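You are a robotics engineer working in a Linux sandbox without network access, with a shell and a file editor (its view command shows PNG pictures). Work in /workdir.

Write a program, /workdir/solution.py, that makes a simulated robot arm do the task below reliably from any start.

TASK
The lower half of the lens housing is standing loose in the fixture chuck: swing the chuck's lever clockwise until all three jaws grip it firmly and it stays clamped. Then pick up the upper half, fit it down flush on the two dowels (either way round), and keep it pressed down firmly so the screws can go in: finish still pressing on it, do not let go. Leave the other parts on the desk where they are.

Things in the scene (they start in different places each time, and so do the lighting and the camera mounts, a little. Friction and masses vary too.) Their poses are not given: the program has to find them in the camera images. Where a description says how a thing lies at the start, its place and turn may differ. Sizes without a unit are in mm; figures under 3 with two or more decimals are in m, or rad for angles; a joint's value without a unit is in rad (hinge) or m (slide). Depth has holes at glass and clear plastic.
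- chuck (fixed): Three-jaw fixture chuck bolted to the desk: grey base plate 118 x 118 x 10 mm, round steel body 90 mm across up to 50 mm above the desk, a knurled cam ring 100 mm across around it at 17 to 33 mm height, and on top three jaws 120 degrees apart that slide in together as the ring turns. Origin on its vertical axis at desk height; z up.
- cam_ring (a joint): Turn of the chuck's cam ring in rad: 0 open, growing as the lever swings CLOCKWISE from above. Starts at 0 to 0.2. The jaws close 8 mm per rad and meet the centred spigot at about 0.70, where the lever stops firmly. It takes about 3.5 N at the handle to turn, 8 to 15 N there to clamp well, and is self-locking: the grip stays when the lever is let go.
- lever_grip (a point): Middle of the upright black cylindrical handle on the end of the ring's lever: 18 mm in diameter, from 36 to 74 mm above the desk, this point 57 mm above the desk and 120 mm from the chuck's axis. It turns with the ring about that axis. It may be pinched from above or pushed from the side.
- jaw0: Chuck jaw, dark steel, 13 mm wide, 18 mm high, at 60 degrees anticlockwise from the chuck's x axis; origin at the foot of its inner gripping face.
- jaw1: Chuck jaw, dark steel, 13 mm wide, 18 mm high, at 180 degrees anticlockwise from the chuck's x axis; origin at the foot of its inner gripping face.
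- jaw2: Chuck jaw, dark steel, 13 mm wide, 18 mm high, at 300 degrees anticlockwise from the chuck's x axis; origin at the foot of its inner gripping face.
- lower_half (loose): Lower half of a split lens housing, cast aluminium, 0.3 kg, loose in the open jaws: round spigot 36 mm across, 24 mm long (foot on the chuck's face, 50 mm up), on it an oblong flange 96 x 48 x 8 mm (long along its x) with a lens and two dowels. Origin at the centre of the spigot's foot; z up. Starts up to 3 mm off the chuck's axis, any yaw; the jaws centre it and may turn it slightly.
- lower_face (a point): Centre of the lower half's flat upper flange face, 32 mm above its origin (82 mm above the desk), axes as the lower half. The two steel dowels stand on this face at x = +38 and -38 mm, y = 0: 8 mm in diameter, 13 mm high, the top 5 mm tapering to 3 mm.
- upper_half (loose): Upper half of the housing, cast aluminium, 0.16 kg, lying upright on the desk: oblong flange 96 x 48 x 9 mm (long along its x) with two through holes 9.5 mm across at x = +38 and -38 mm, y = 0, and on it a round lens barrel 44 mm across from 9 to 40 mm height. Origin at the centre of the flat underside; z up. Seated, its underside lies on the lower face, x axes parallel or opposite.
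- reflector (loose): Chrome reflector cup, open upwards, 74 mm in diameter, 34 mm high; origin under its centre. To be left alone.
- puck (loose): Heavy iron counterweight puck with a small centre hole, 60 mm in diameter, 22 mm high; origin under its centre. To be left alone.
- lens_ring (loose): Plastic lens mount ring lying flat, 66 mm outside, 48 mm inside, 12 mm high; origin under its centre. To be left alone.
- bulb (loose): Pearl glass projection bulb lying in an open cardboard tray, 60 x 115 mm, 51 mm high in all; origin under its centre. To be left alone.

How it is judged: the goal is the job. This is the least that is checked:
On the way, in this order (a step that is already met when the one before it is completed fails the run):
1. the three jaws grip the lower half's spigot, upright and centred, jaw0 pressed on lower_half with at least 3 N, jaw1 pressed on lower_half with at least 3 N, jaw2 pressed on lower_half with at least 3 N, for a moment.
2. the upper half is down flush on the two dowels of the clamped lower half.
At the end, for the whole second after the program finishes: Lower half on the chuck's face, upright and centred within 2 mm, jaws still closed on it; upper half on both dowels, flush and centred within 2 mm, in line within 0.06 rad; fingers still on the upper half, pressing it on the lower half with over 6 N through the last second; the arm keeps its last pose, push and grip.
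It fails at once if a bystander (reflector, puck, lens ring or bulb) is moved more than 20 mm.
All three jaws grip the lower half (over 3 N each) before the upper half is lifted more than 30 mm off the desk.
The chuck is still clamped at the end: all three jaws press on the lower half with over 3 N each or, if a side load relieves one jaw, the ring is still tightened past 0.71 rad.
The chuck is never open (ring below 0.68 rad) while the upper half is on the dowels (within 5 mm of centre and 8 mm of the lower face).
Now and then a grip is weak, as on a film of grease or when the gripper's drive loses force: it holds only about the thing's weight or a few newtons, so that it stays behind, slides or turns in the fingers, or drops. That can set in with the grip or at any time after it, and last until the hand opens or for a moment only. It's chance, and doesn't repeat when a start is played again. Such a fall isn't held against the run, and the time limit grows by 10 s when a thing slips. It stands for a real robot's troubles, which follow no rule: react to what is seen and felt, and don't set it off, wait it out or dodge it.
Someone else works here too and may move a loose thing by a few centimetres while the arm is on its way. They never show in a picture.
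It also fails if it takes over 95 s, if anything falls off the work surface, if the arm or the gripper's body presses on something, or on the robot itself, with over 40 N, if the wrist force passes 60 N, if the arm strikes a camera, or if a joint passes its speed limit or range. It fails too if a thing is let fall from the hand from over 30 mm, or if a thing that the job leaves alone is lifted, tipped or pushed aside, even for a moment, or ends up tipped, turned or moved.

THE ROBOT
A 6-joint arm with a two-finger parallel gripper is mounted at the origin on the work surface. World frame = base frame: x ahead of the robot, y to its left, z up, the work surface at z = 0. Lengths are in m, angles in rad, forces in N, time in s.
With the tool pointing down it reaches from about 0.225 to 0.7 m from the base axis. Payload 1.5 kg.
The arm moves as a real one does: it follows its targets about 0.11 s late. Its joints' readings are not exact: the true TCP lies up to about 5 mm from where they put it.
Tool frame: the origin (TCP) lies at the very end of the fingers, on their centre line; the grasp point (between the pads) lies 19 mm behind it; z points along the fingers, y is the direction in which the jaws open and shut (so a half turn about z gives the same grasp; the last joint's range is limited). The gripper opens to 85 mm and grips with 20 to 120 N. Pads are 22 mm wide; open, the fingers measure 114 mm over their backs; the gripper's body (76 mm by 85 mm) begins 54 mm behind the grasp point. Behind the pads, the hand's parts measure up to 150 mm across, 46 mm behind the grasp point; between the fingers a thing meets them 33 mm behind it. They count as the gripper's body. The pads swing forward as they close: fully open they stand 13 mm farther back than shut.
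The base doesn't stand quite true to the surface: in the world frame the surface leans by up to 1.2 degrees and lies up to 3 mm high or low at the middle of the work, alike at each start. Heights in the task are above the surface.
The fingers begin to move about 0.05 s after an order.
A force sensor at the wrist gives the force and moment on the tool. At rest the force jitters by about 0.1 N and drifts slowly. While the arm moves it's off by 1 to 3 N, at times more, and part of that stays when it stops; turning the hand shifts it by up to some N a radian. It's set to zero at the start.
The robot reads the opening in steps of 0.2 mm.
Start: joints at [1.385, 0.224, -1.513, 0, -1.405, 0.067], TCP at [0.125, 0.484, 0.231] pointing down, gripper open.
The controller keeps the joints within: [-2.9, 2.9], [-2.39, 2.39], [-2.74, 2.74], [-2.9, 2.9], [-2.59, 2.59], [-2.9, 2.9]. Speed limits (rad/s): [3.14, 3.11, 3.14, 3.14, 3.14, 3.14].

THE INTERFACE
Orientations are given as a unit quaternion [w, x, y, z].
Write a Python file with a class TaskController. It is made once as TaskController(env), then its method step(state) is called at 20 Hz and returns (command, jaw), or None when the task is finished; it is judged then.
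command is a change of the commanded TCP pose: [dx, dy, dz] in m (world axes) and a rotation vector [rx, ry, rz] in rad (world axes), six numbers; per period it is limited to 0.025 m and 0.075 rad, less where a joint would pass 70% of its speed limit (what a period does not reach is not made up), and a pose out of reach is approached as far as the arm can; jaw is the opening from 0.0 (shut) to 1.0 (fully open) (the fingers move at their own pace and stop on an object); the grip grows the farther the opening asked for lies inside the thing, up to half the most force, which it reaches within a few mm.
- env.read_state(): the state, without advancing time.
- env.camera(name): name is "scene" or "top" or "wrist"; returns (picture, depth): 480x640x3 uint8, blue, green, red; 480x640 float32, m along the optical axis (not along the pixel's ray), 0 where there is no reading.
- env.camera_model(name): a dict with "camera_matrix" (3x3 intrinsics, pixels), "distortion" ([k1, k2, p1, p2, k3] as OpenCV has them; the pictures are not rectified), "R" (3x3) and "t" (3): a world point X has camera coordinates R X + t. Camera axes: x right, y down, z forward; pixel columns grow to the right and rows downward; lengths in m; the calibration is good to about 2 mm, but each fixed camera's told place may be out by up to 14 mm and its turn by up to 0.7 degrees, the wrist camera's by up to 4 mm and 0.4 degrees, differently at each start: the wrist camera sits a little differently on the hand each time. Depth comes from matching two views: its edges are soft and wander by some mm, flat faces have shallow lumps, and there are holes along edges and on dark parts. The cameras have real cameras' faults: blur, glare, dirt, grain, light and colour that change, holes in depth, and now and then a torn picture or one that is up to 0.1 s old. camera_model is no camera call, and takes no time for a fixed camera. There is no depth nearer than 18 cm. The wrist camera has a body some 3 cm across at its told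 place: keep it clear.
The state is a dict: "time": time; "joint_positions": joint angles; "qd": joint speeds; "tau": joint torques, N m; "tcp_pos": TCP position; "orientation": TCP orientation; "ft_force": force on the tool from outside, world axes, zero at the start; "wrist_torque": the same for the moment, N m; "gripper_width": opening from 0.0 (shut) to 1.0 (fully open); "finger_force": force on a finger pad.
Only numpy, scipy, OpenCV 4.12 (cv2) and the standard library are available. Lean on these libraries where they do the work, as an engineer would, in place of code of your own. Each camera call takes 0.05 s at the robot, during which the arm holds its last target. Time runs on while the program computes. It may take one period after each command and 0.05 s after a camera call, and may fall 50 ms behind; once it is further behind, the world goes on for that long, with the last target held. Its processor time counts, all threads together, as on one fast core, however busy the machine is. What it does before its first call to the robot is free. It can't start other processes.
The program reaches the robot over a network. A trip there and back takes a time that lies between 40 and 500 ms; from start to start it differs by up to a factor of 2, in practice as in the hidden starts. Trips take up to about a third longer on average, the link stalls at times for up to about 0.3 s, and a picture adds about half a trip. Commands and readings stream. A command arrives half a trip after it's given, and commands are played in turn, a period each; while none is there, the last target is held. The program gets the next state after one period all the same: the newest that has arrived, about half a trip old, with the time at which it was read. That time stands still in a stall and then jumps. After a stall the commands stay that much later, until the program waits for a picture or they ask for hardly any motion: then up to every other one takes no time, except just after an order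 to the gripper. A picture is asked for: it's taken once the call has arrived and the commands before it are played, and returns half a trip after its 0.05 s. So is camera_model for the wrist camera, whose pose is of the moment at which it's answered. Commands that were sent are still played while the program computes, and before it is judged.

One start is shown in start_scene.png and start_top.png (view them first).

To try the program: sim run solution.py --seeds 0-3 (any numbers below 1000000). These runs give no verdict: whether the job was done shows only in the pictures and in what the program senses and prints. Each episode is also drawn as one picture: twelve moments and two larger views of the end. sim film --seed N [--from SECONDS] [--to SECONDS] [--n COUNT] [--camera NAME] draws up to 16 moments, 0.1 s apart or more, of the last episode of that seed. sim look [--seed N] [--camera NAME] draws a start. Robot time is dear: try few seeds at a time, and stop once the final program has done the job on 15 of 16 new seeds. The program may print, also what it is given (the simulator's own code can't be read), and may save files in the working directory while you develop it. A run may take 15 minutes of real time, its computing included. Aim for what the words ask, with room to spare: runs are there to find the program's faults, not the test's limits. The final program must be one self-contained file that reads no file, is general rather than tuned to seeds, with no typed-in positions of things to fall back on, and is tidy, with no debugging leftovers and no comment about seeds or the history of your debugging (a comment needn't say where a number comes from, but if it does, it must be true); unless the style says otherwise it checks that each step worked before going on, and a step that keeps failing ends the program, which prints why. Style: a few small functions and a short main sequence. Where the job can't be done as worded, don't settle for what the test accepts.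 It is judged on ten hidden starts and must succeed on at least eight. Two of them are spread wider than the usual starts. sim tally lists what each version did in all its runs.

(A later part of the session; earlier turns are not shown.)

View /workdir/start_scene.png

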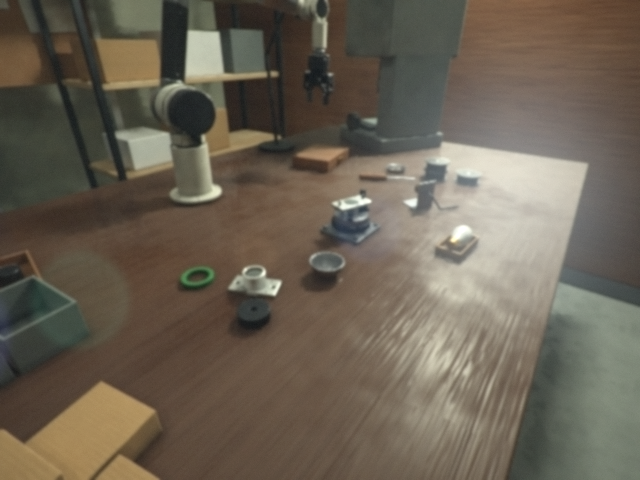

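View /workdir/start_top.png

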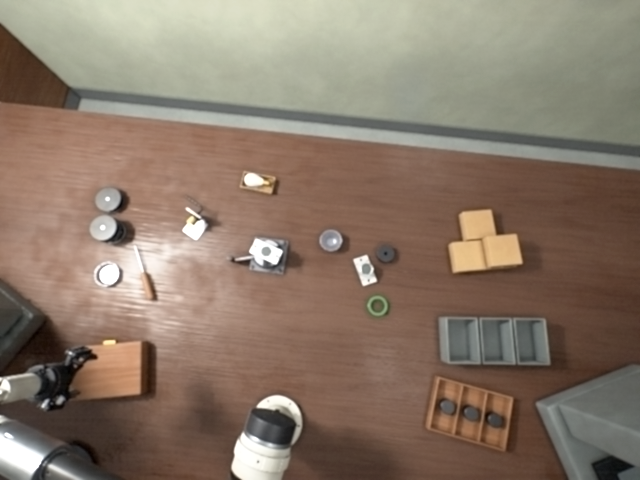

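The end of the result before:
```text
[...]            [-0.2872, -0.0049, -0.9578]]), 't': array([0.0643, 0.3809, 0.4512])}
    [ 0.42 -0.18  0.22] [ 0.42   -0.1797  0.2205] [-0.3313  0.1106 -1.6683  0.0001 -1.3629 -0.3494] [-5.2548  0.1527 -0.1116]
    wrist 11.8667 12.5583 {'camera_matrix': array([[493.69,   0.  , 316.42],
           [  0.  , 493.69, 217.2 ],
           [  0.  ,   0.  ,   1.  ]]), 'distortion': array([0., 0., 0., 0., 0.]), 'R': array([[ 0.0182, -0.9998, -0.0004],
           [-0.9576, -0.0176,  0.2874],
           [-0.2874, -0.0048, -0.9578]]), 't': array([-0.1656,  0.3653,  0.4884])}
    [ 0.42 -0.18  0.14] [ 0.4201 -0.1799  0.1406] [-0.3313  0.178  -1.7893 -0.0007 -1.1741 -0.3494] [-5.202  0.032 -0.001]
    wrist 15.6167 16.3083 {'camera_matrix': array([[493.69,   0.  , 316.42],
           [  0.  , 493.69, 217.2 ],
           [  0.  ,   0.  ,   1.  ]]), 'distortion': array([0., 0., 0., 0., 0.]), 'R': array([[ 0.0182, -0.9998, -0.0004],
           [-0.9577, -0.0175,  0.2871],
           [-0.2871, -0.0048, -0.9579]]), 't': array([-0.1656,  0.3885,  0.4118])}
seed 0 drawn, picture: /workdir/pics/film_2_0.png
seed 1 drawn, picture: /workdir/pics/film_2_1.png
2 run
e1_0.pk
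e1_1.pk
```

```bash
cd /workdir; cat > v.py <<'E'
import pickle,cv2,numpy as np,sys
def cloud(d,m):
    K=m['camera_matrix']; v,u=np.mgrid[:480,:640]
    P=np.dstack([(u-K[0,2])/K[0,0]*d,(v-K[1,2])/K[1,1]*d,d])
    return (P-m['t'])@m['R']
def hm(d,m):
    z=cloud(d,m)[...,2]
    c=cv2.applyColorMap(np.clip((z+.01)/.12*255,0,255).astype('u1'),cv2.COLORMAP_TURBO); c[d==0]=0
    return c
if __name__=='__main__':
  for k in (0,1):
    o,_=pickle.load(open(f'd/e1_{k}.pk','rb'))
    o=[o[i] for i in (0,3,4,5,6)][:]
    A=[np.vstack([im,hm(d,m)]) for n,im,d,m,st in o]
    cv2.imwrite(f'm{k}.png',np.hstack([A[1],A[2],A[3]]))
    cv2.imwrite(f't{k}.png',cv2.resize(np.hstack([A[0][140:340,160:480],A[0][620:820,160:480]]),None,fx=3,fy=3,interpolation=0))
E
python3 v.py
```

View /workdir/m0.png

View /workdir/m1.png

View /workdir/t0.png

View /workdir/pics/film_2_0.png

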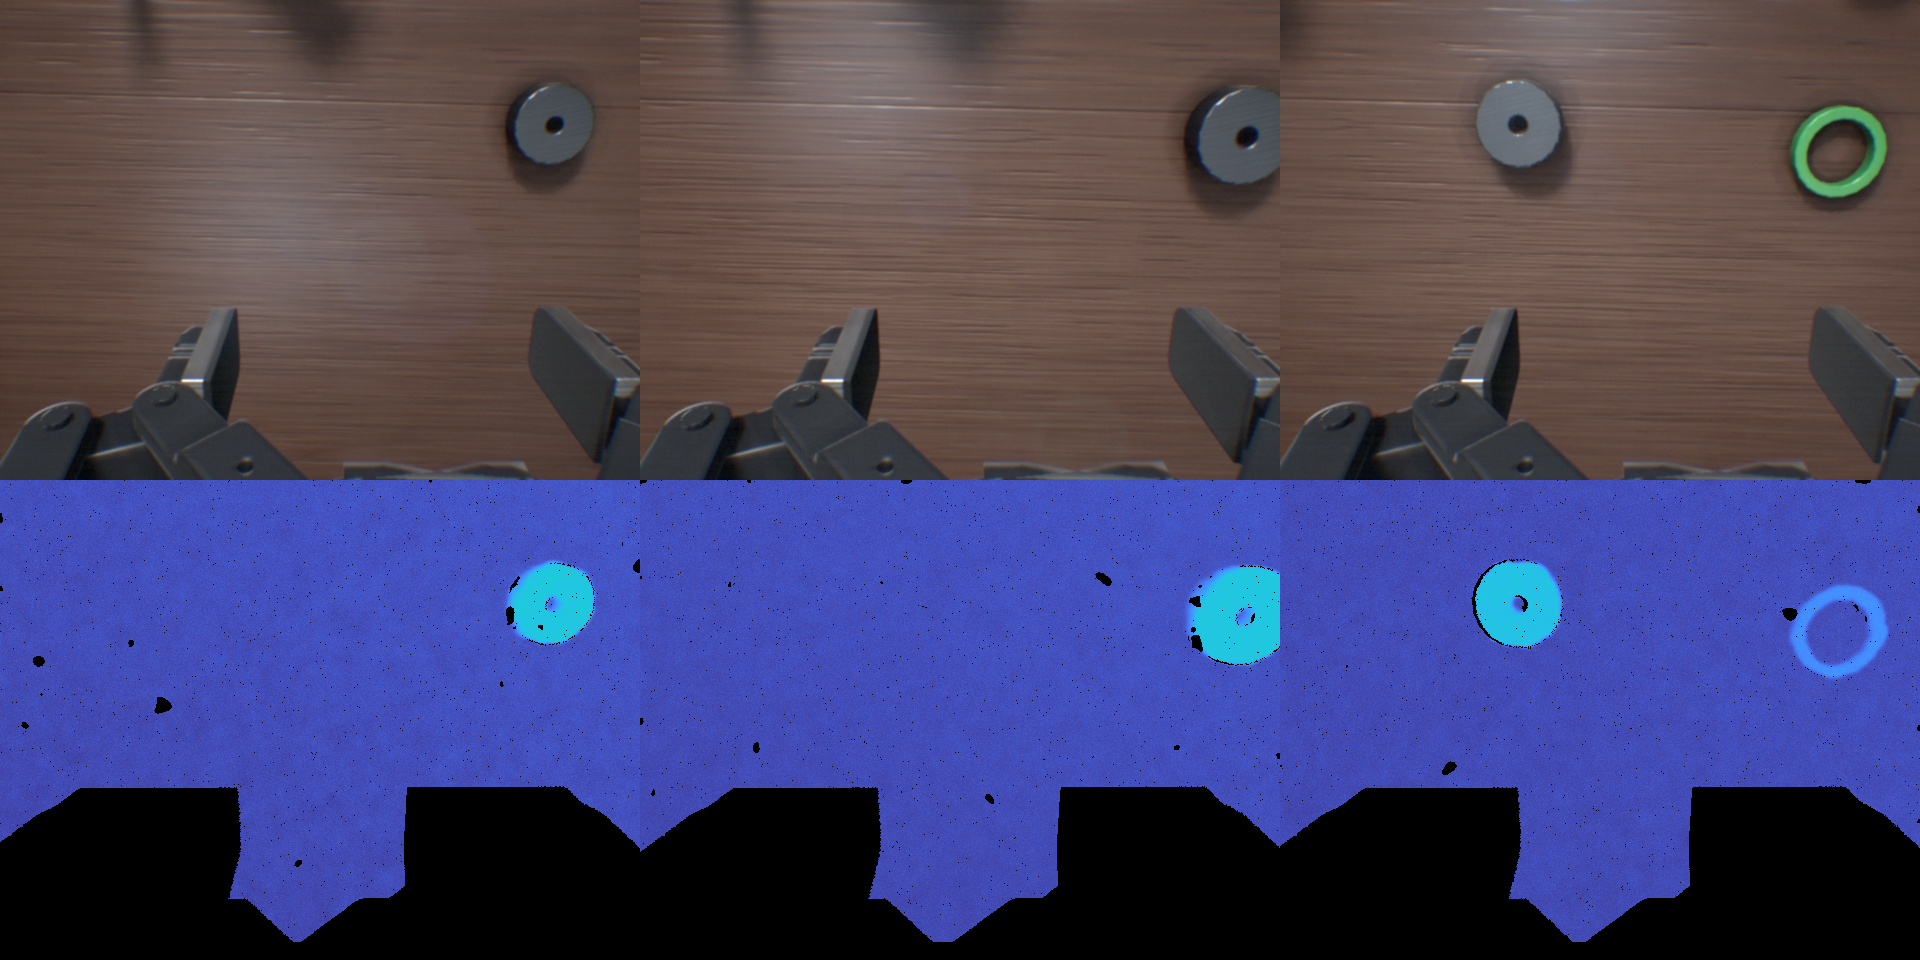

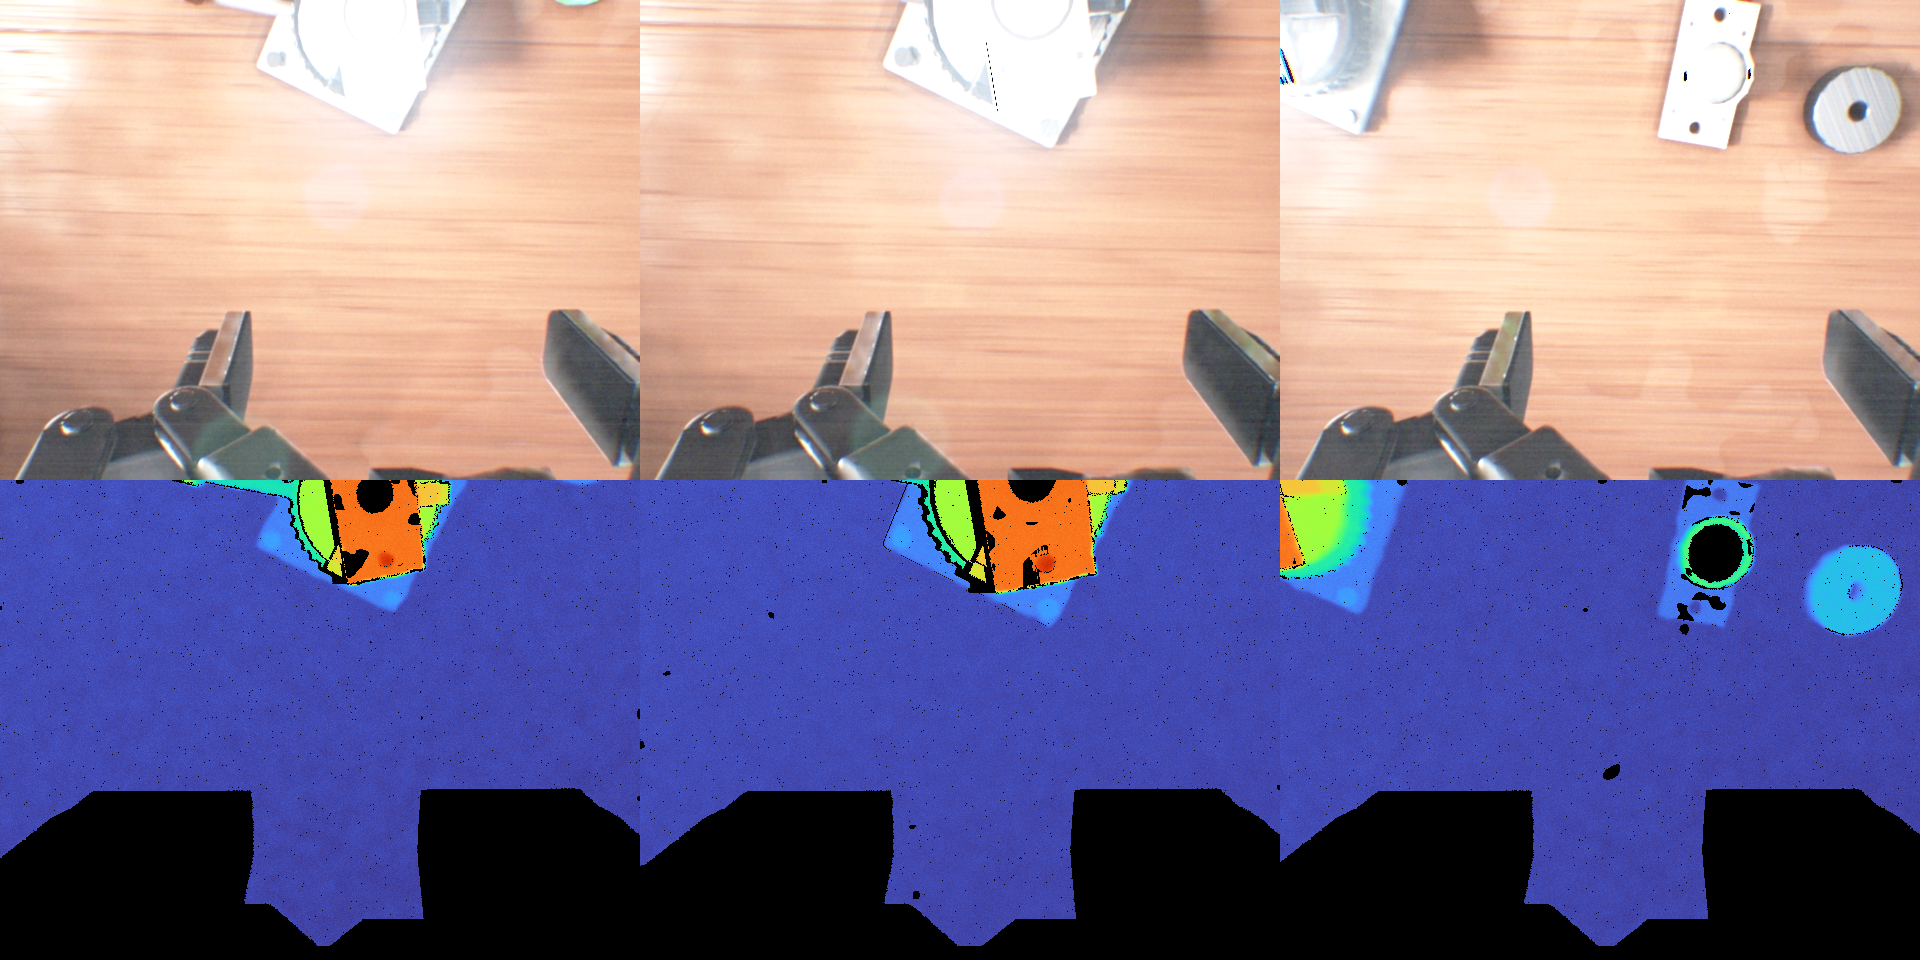

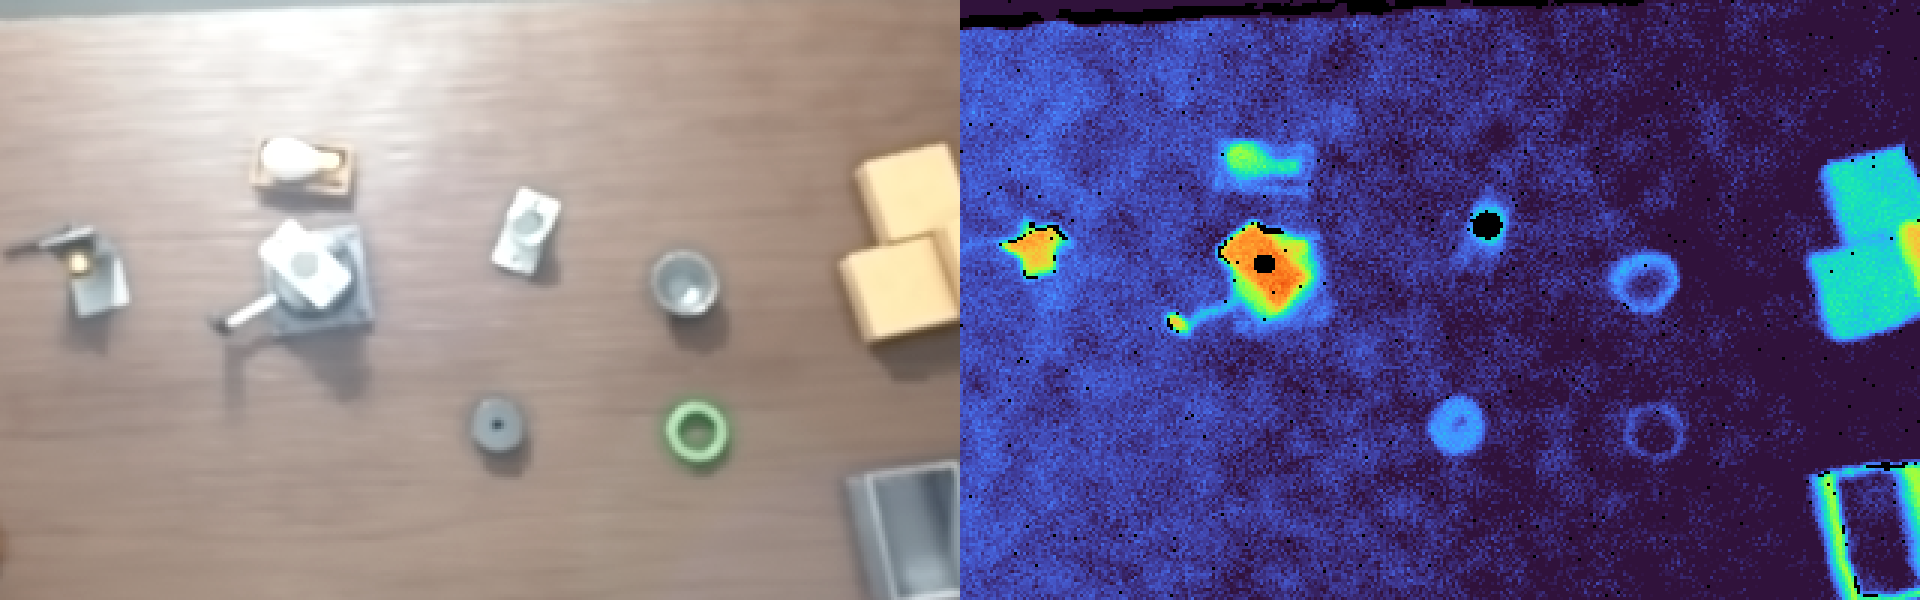

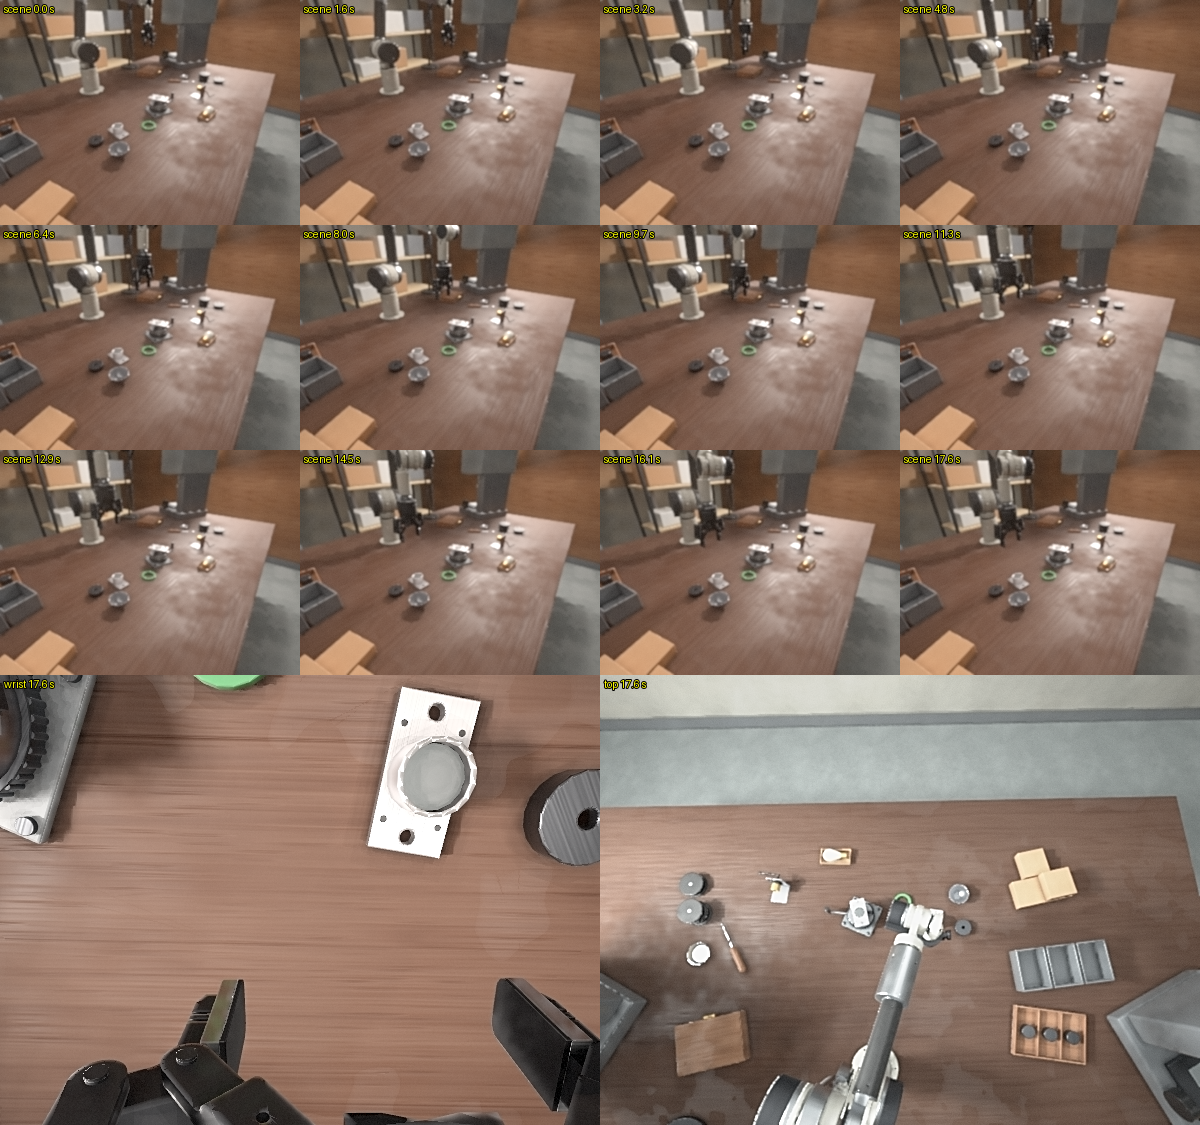

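```bash
cd /workdir; cat > ex2.py <<'E'
import numpy as np, pickle, hashlib
class TaskController:
    def __init__(s,env):
        o=[]
        for i in range(2):
            im,d=env.camera('top'); o.append((im,d,env.camera_model('top')))
        h=hashlib.md5(im.tobytes()).hexdigest()[:6]
        pickle.dump(o,open(f'd/top_{h}.pk','wb')); print(h,env.read_state()['time'])
    def step(s,st): return None
E
sim run ex2.py --seeds 2-17 | grep -A1 printed | grep -v -e printed -e '--' | tr '\n' ';'
cat > v2.py <<'E'
from v import *
import glob
T=[]
for f in sorted(glob.glob('d/top_*')):
    im,d,m=pickle.load(open(f,'rb'))[0]
    P=cloud(d,m); ok=(d>0)&(abs(P[...,2])<.03)&(abs(P[...,0]-.45)<.25)&(abs(P[...,1])<.4)
    A=np.dstack([P[...,:2],np.ones_like(d)])
    for t in(.01,.006):
        c=np.linalg.lstsq(A[ok],P[ok][:,2],rcond=None)[0]; h=P[...,2]-A@c; ok&=abs(h)<t
    C=cv2.applyColorMap(np.clip((h+.01)/.1*255,0,255).astype('u1'),cv2.COLORMAP_TURBO); C[d==0]=255
    T.append(cv2.resize(np.vstack([im[170:330,200:440],C[170:330,200:440]]),None,fx=2,fy=2,interpolation=0))
for k in (0,1): cv2.imwrite(f'm{k}.png',np.vstack([np.hstack(T[8*k:8*k+4]),np.hstack(T[8*k+4:8*k+8])]))
E
python3 v2.py
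```

View /workdir/m0.png

View /workdir/m1.png

```text
    fe74f8 0.6583;    661b90 0.675;    c85672 0.5667;    0c060f 0.725;    314a83 0.7667;    40bb07 0.825;    61678f 0.6667;    660897 0.7833;    b01a4a 0.7833;    2d3cfa 0.5333;    923a55 0.6583;    e2d423 0.6833;    337041 0.7167;    98e91e 0.6083;    7cad53 0.625;    45467e 0.6417;
```

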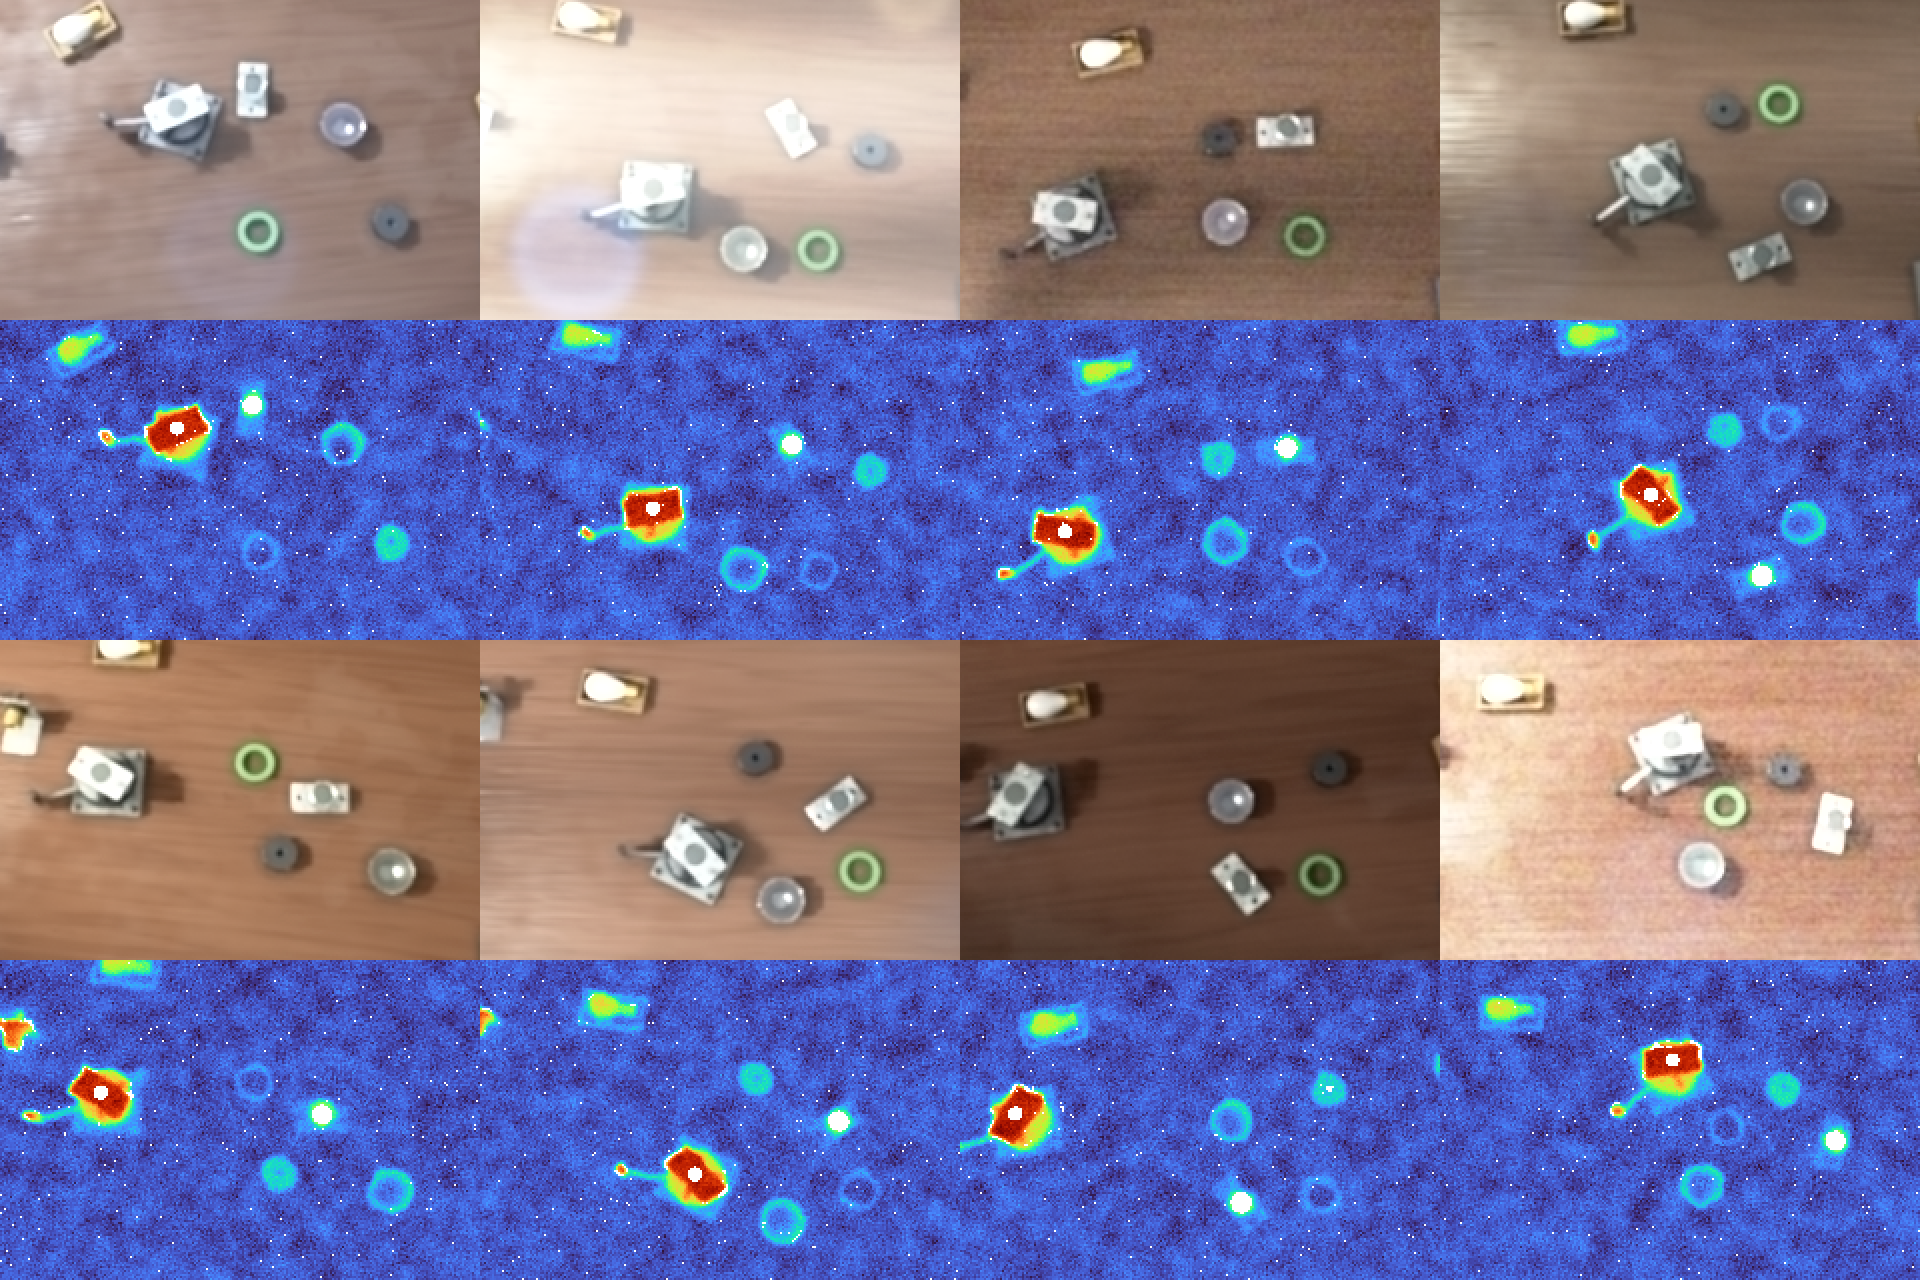

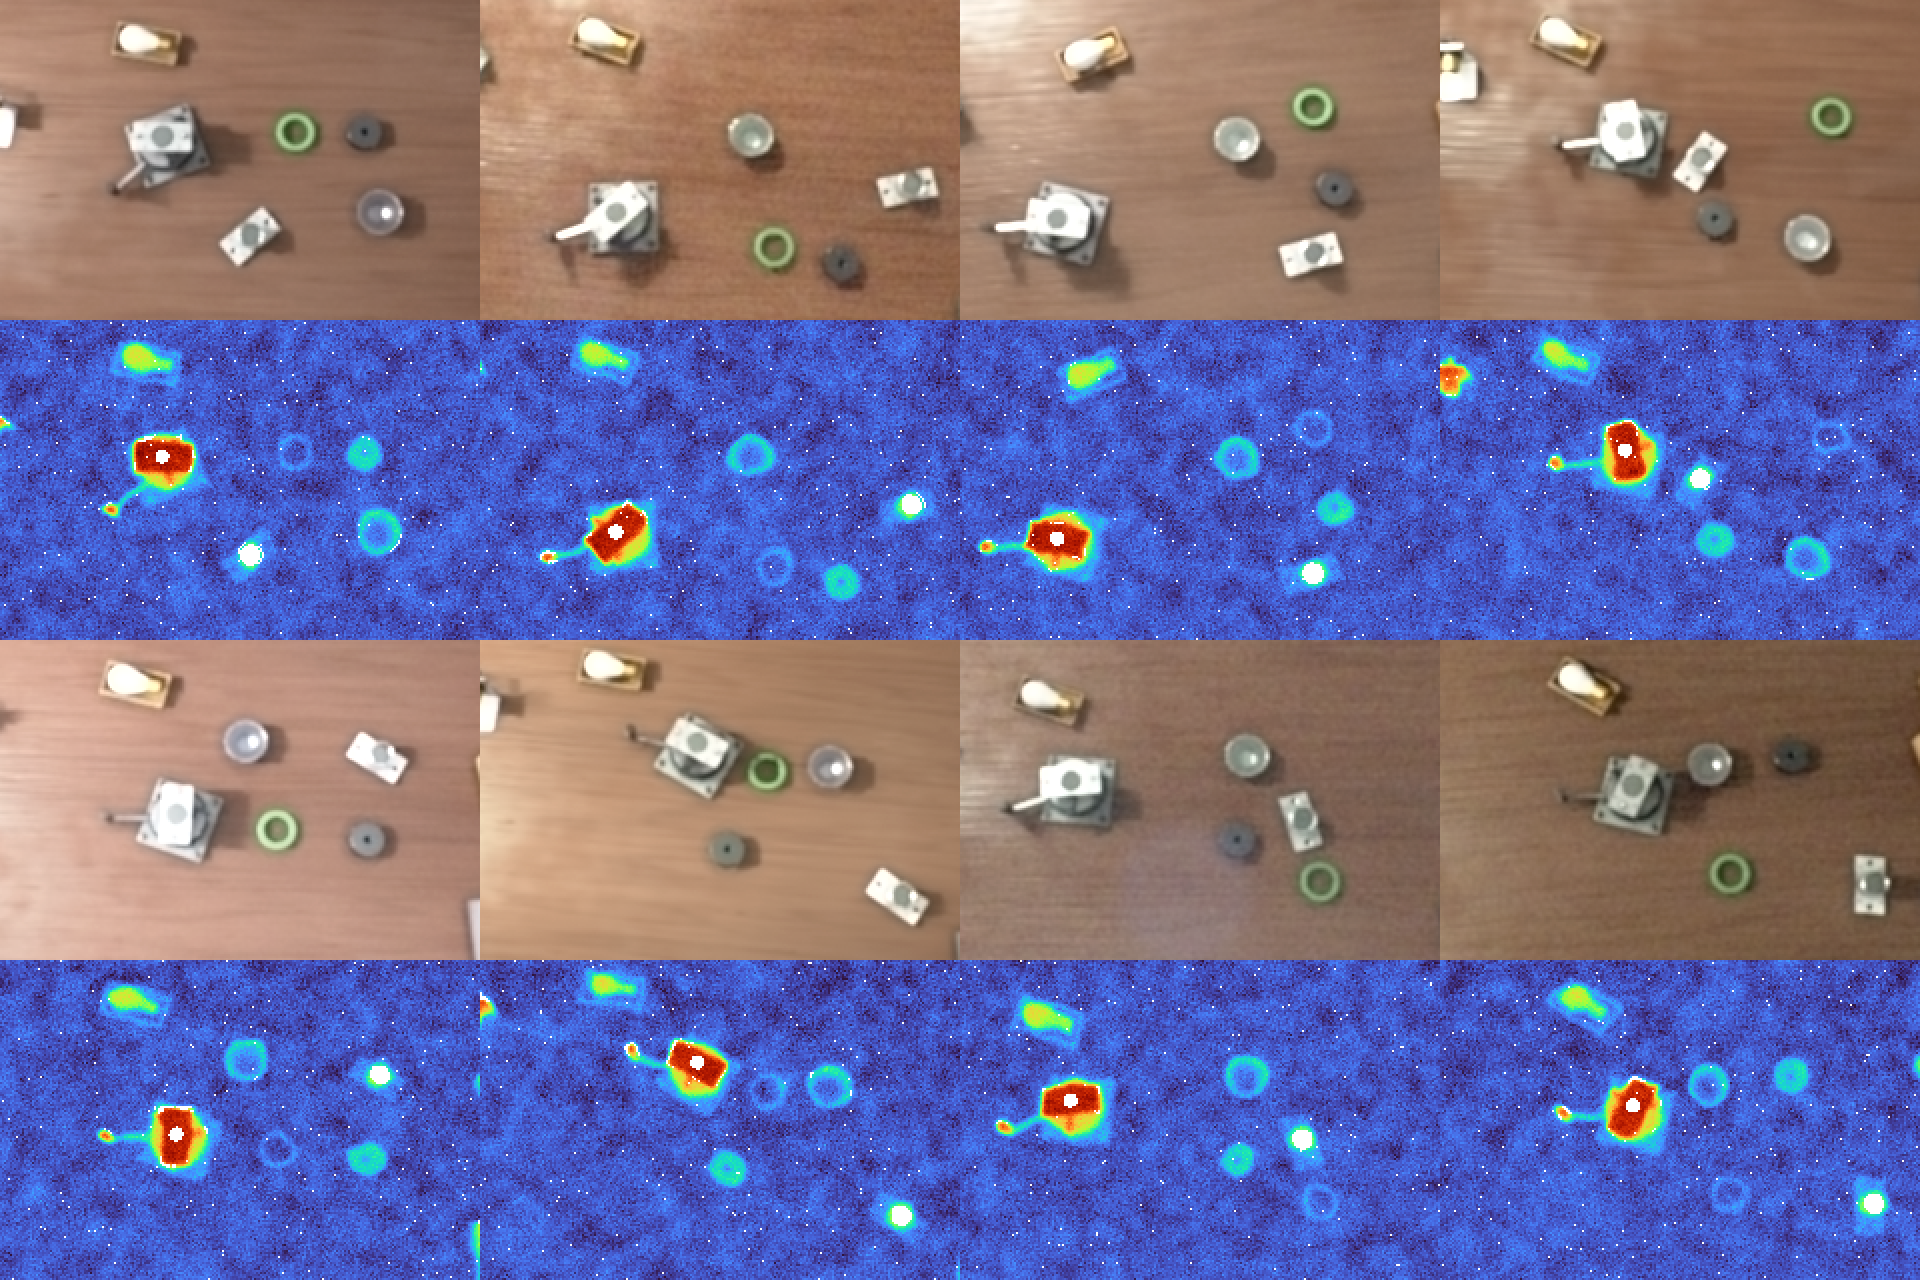

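```bash
cd /workdir; cat > per.py <<'E'
import cv2
import numpy as np
from scipy.optimize import least_squares, minimize
from scipy.spatial.transform import Rotation

FLANGE = np.array([0.096, 0.048])
LEVER_RADIUS, HANDLE_TOP = 0.120, 0.074
def heading(a): return np.array([np.cos(a), np.sin(a), 0.0])

class View:
    def __init__(self, picture, depth, model):
        self.grey = cv2.cvtColor(picture, cv2.COLOR_BGR2GRAY).astype(np.float32)
        self.picture=picture
        self.K, self.R, self.t = (np.array(model[k]) for k in ("camera_matrix", "R", "t"))
        self.hole = depth <= 0
        v, u = np.mgrid[:depth.shape[0], :depth.shape[1]]
        rays = np.dstack([u, v, np.ones_like(u)]) @ np.linalg.inv(self.K).T
        points = (rays * depth[..., None] - self.t) @ self.R
        sample = points[::6, ::6][~self.hole[::6, ::6]]
        sample = sample[(np.abs(sample[:, 2]) < 0.04) & (sample[:,0]>0.1) & (np.linalg.norm(sample,axis=1) < 0.75)]
        A = np.c_[sample[:, :2], np.ones(len(sample))]
        self.plane = np.array([0, 0, np.median(sample[:, 2])])
        for band in (0.012, 0.006, 0.004, 0.003):
            near = np.abs(A @ self.plane - sample[:, 2]) < band
            self.plane = np.linalg.lstsq(A[near], sample[near, 2], rcond=None)[0]
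        self.height = points[..., 2] - points[..., :2] @ self.plane[:2] - self.plane[2]
        self.height[self.hole] = np.nan
    def point(self, xy, height):
        return np.array([xy[0], xy[1], self.plane @ [xy[0], xy[1], 1] + height])
    def plan(self, image, height, centre, reach, cell):
        n = 2 * round(reach / cell) + 1
        corner = self.point(np.array(centre[:2]) - cell * (n // 2), height)
        axes = cell * np.array([[1, 0], [0, 1], self.plane[:2]])
        H = self.K @ np.c_[self.R @ axes, self.R @ corner + self.t]
        return cv2.warpPerspective(image.astype(np.float32), H, (n, n), flags=cv2.INTER_LINEAR | cv2.WARP_INVERSE_MAP)

def ring(inner, outer, cell):
    n = int(outer / cell) + 1
    r = np.hypot(*np.mgrid[-n:n + 1, -n:n + 1]) * cell
    k = ((r >= inner) & (r <= outer)).astype(np.float32)
    return k / k.sum()

def find_lens(view, radius, height, rim, centre, reach, cell):
    hole = view.plan(view.hole, height, centre, reach, cell)
    raised = view.plan((view.height > rim[0]) & (view.height < rim[1]), height, centre, reach, cell)
    score = cv2.filter2D(hole, -1, ring(0, radius, cell)) * cv2.filter2D(raised, -1, ring(radius, radius + .006, cell))
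    _, best, _, at = cv2.minMaxLoc(score)
    return view.point(centre[:2] + (np.array(at) - len(score) // 2) * cell, height), best

def find_handle(view, axis):
    cell=.002
    top = view.plan((view.height > .04) & (view.height < .08), HANDLE_TOP-.005, axis, .15, cell)
    top = cv2.filter2D(top, -1, ring(0, .009, cell))
    bar = view.plan((view.height > .012) & (view.height < .04), .03, axis, .15, cell)
    a=np.arange(0,2*np.pi,.01)
    def along(im,r):
        return cv2.remap(im,(len(im)//2+np.outer(r,np.cos(a))/cell).astype('f4'),(len(im)//2+np.outer(r,np.sin(a))/cell).astype('f4'),1).mean(0)
    s=along(top,[.12])+along(bar,np.linspace(.065,.105,9))
    return a[s.argmax()],s.max()
E
cat > t1.py <<'E'
from per import *
import glob,pickle,time
np.set_printoptions(precision=3,suppress=True)
for f in sorted(glob.glob('d/top_*')):
  for o in pickle.load(open(f,'rb')):
    t=time.time(); v=View(*o)
    c=np.array([.35,0,0])
    a=find_lens(v,.013,.083,(.07,.095),c,.55,.003); b=find_lens(v,.018,.04,(.01,.05),c,.55,.003)
    print(a[0],round(a[1],2),b[0],round(b[1],2),np.array(find_handle(v,a[0])),v.plane,round(time.time()-t,3))
E
python3 t1.py
```

```text
[0.647 0.006 0.081] 0.76 [ 0.686 -0.123  0.038] 0.79 [1.57  1.694] [ 0.007  0.002 -0.007] 0.054
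[0.647 0.006 0.081] 0.76 [ 0.686 -0.123  0.038] 0.76 [1.56 1.56] [ 0.006  0.002 -0.006] 0.045
[0.488 0.036 0.086] 0.76 [ 0.62  -0.192  0.043] 0.77 [1.99 1.54] [-0.001  0.001  0.004] 0.039
[0.488 0.036 0.087] 0.76 [ 0.62  -0.192  0.043] 0.83 [1.98  1.622] [0.    0.001 0.003] 0.04
[0.467 0.12  0.083] 0.73 [ 0.626 -0.243  0.043] 0.73 [2.2   1.586] [ 0.009 -0.006 -0.004] 0.04
[0.467 0.12  0.082] 0.74 [ 0.626 -0.243  0.043] 0.79 [2.19  1.648] [ 0.009 -0.007 -0.004] 0.039
[ 0.509 -0.033  0.088] 0.77 [ 0.386 -0.219  0.044] 0.74 [2.24  1.682] [ 0.007 -0.001  0.001] 0.036
[ 0.509 -0.033  0.088] 0.78 [ 0.386 -0.219  0.044] 0.78 [2.24  1.737] [0.006 0.    0.001] 0.037
[0.572 0.162 0.086] 0.81 [ 0.587 -0.207  0.043] 0.84 [1.98  1.721] [ 0.016  0.001 -0.006] 0.045
[0.572 0.162 0.086] 0.81 [ 0.587 -0.207  0.043] 0.84 [1.98  1.783] [ 0.016  0.    -0.006] 0.039
[ 0.446 -0.018  0.083] 0.76 [ 0.545 -0.255  0.039] 0.77 [1.52  1.545] [0.    0.005 0.   ] 0.037
[ 0.446 -0.018  0.084] 0.76 [ 0.545 -0.255  0.039] 0.78 [1.53  1.591] [0.    0.005 0.001] 0.039
[0.599 0.198 0.089] 0.76 [ 0.419 -0.156  0.045] 0.79 [1.92  1.635] [0.006 0.001 0.002] 0.042
[0.599 0.198 0.09 ] 0.76 [ 0.419 -0.156  0.045] 0.74 [1.92  1.594] [0.008 0.001 0.002] 0.043
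[ 0.677 -0.072  0.087] 0.74 [ 0.533 -0.345  0.043] 0.81 [2.26  1.539] [ 0.007  0.    -0.001] 0.044
[ 0.674 -0.072  0.087] 0.74 [ 0.533 -0.345  0.043] 0.79 [2.24  1.759] [ 0.009  0.    -0.002] 0.038
[0.575 0.06  0.084] 0.75 [ 0.416 -0.09   0.041] 0.55 [2.37  1.588] [ 0.006 -0.006 -0.001] 0.043
[0.575 0.06  0.084] 0.75 [ 0.416 -0.09   0.041] 0.6 [2.38  1.677] [ 0.005 -0.006 -0.001] 0.037
[0.458 0.078 0.081] 0.77 [ 0.554 -0.411  0.041] 0.75 [2.01 1.63] [ 0.007 -0.006 -0.005] 0.036
[0.455 0.078 0.08 ] 0.77 [ 0.554 -0.411  0.041] 0.83 [1.97  1.823] [ 0.006 -0.006 -0.005] 0.041
[0.476 0.153 0.084] 0.74 [ 0.389 -0.255  0.037] 0.78 [1.59  1.754] [ 0.012  0.009 -0.006] 0.04
[0.476 0.153 0.084] 0.74 [ 0.389 -0.255  0.037] 0.81 [1.6   1.625] [ 0.012  0.008 -0.006] 0.04
[0.59  0.03  0.087] 0.75 [ 0.554 -0.096  0.043] 0.72 [1.78 1.81] [-0.     0.006  0.004] 0.04
[0.59  0.03  0.087] 0.76 [ 0.554 -0.099  0.043] 0.82 [1.76  1.724] [-0.001  0.006  0.004] 0.039
[0.509 0.009 0.081] 0.78 [ 0.629 -0.336  0.035] 0.8 [1.59  1.731] [ 0.004  0.011 -0.004] 0.042
[0.509 0.009 0.082] 0.78 [ 0.626 -0.336  0.036] 0.69 [1.59  1.626] [ 0.005  0.01  -0.004] 0.04
[ 0.647 -0.027  0.078] 0.8 [ 0.422 -0.387  0.034] 0.82 [1.45  1.515] [ 0.003  0.002 -0.006] 0.037
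[ 0.647 -0.027  0.078] 0.8 [ 0.422 -0.387  0.034] 0.82 [1.42  1.695] [ 0.003  0.003 -0.007] 0.036
[0.593 0.141 0.091] 0.75 [ 0.53  -0.246  0.045] 0.83 [1.89 1.78] [ 0.016  0.004 -0.002] 0.036
[0.593 0.141 0.091] 0.74 [ 0.53  -0.246  0.045] 0.82 [1.9   1.781] [ 0.015  0.004 -0.002] 0.039
[ 0.596 -0.012  0.096] 0.79 [ 0.401 -0.396  0.05 ] 0.78 [1.54  1.687] [0.011 0.004 0.007] 0.041
[ 0.596 -0.012  0.097] 0.79 [ 0.401 -0.396  0.05 ] 0.8 [1.57  1.883] [0.012 0.004 0.007] 0.036
```

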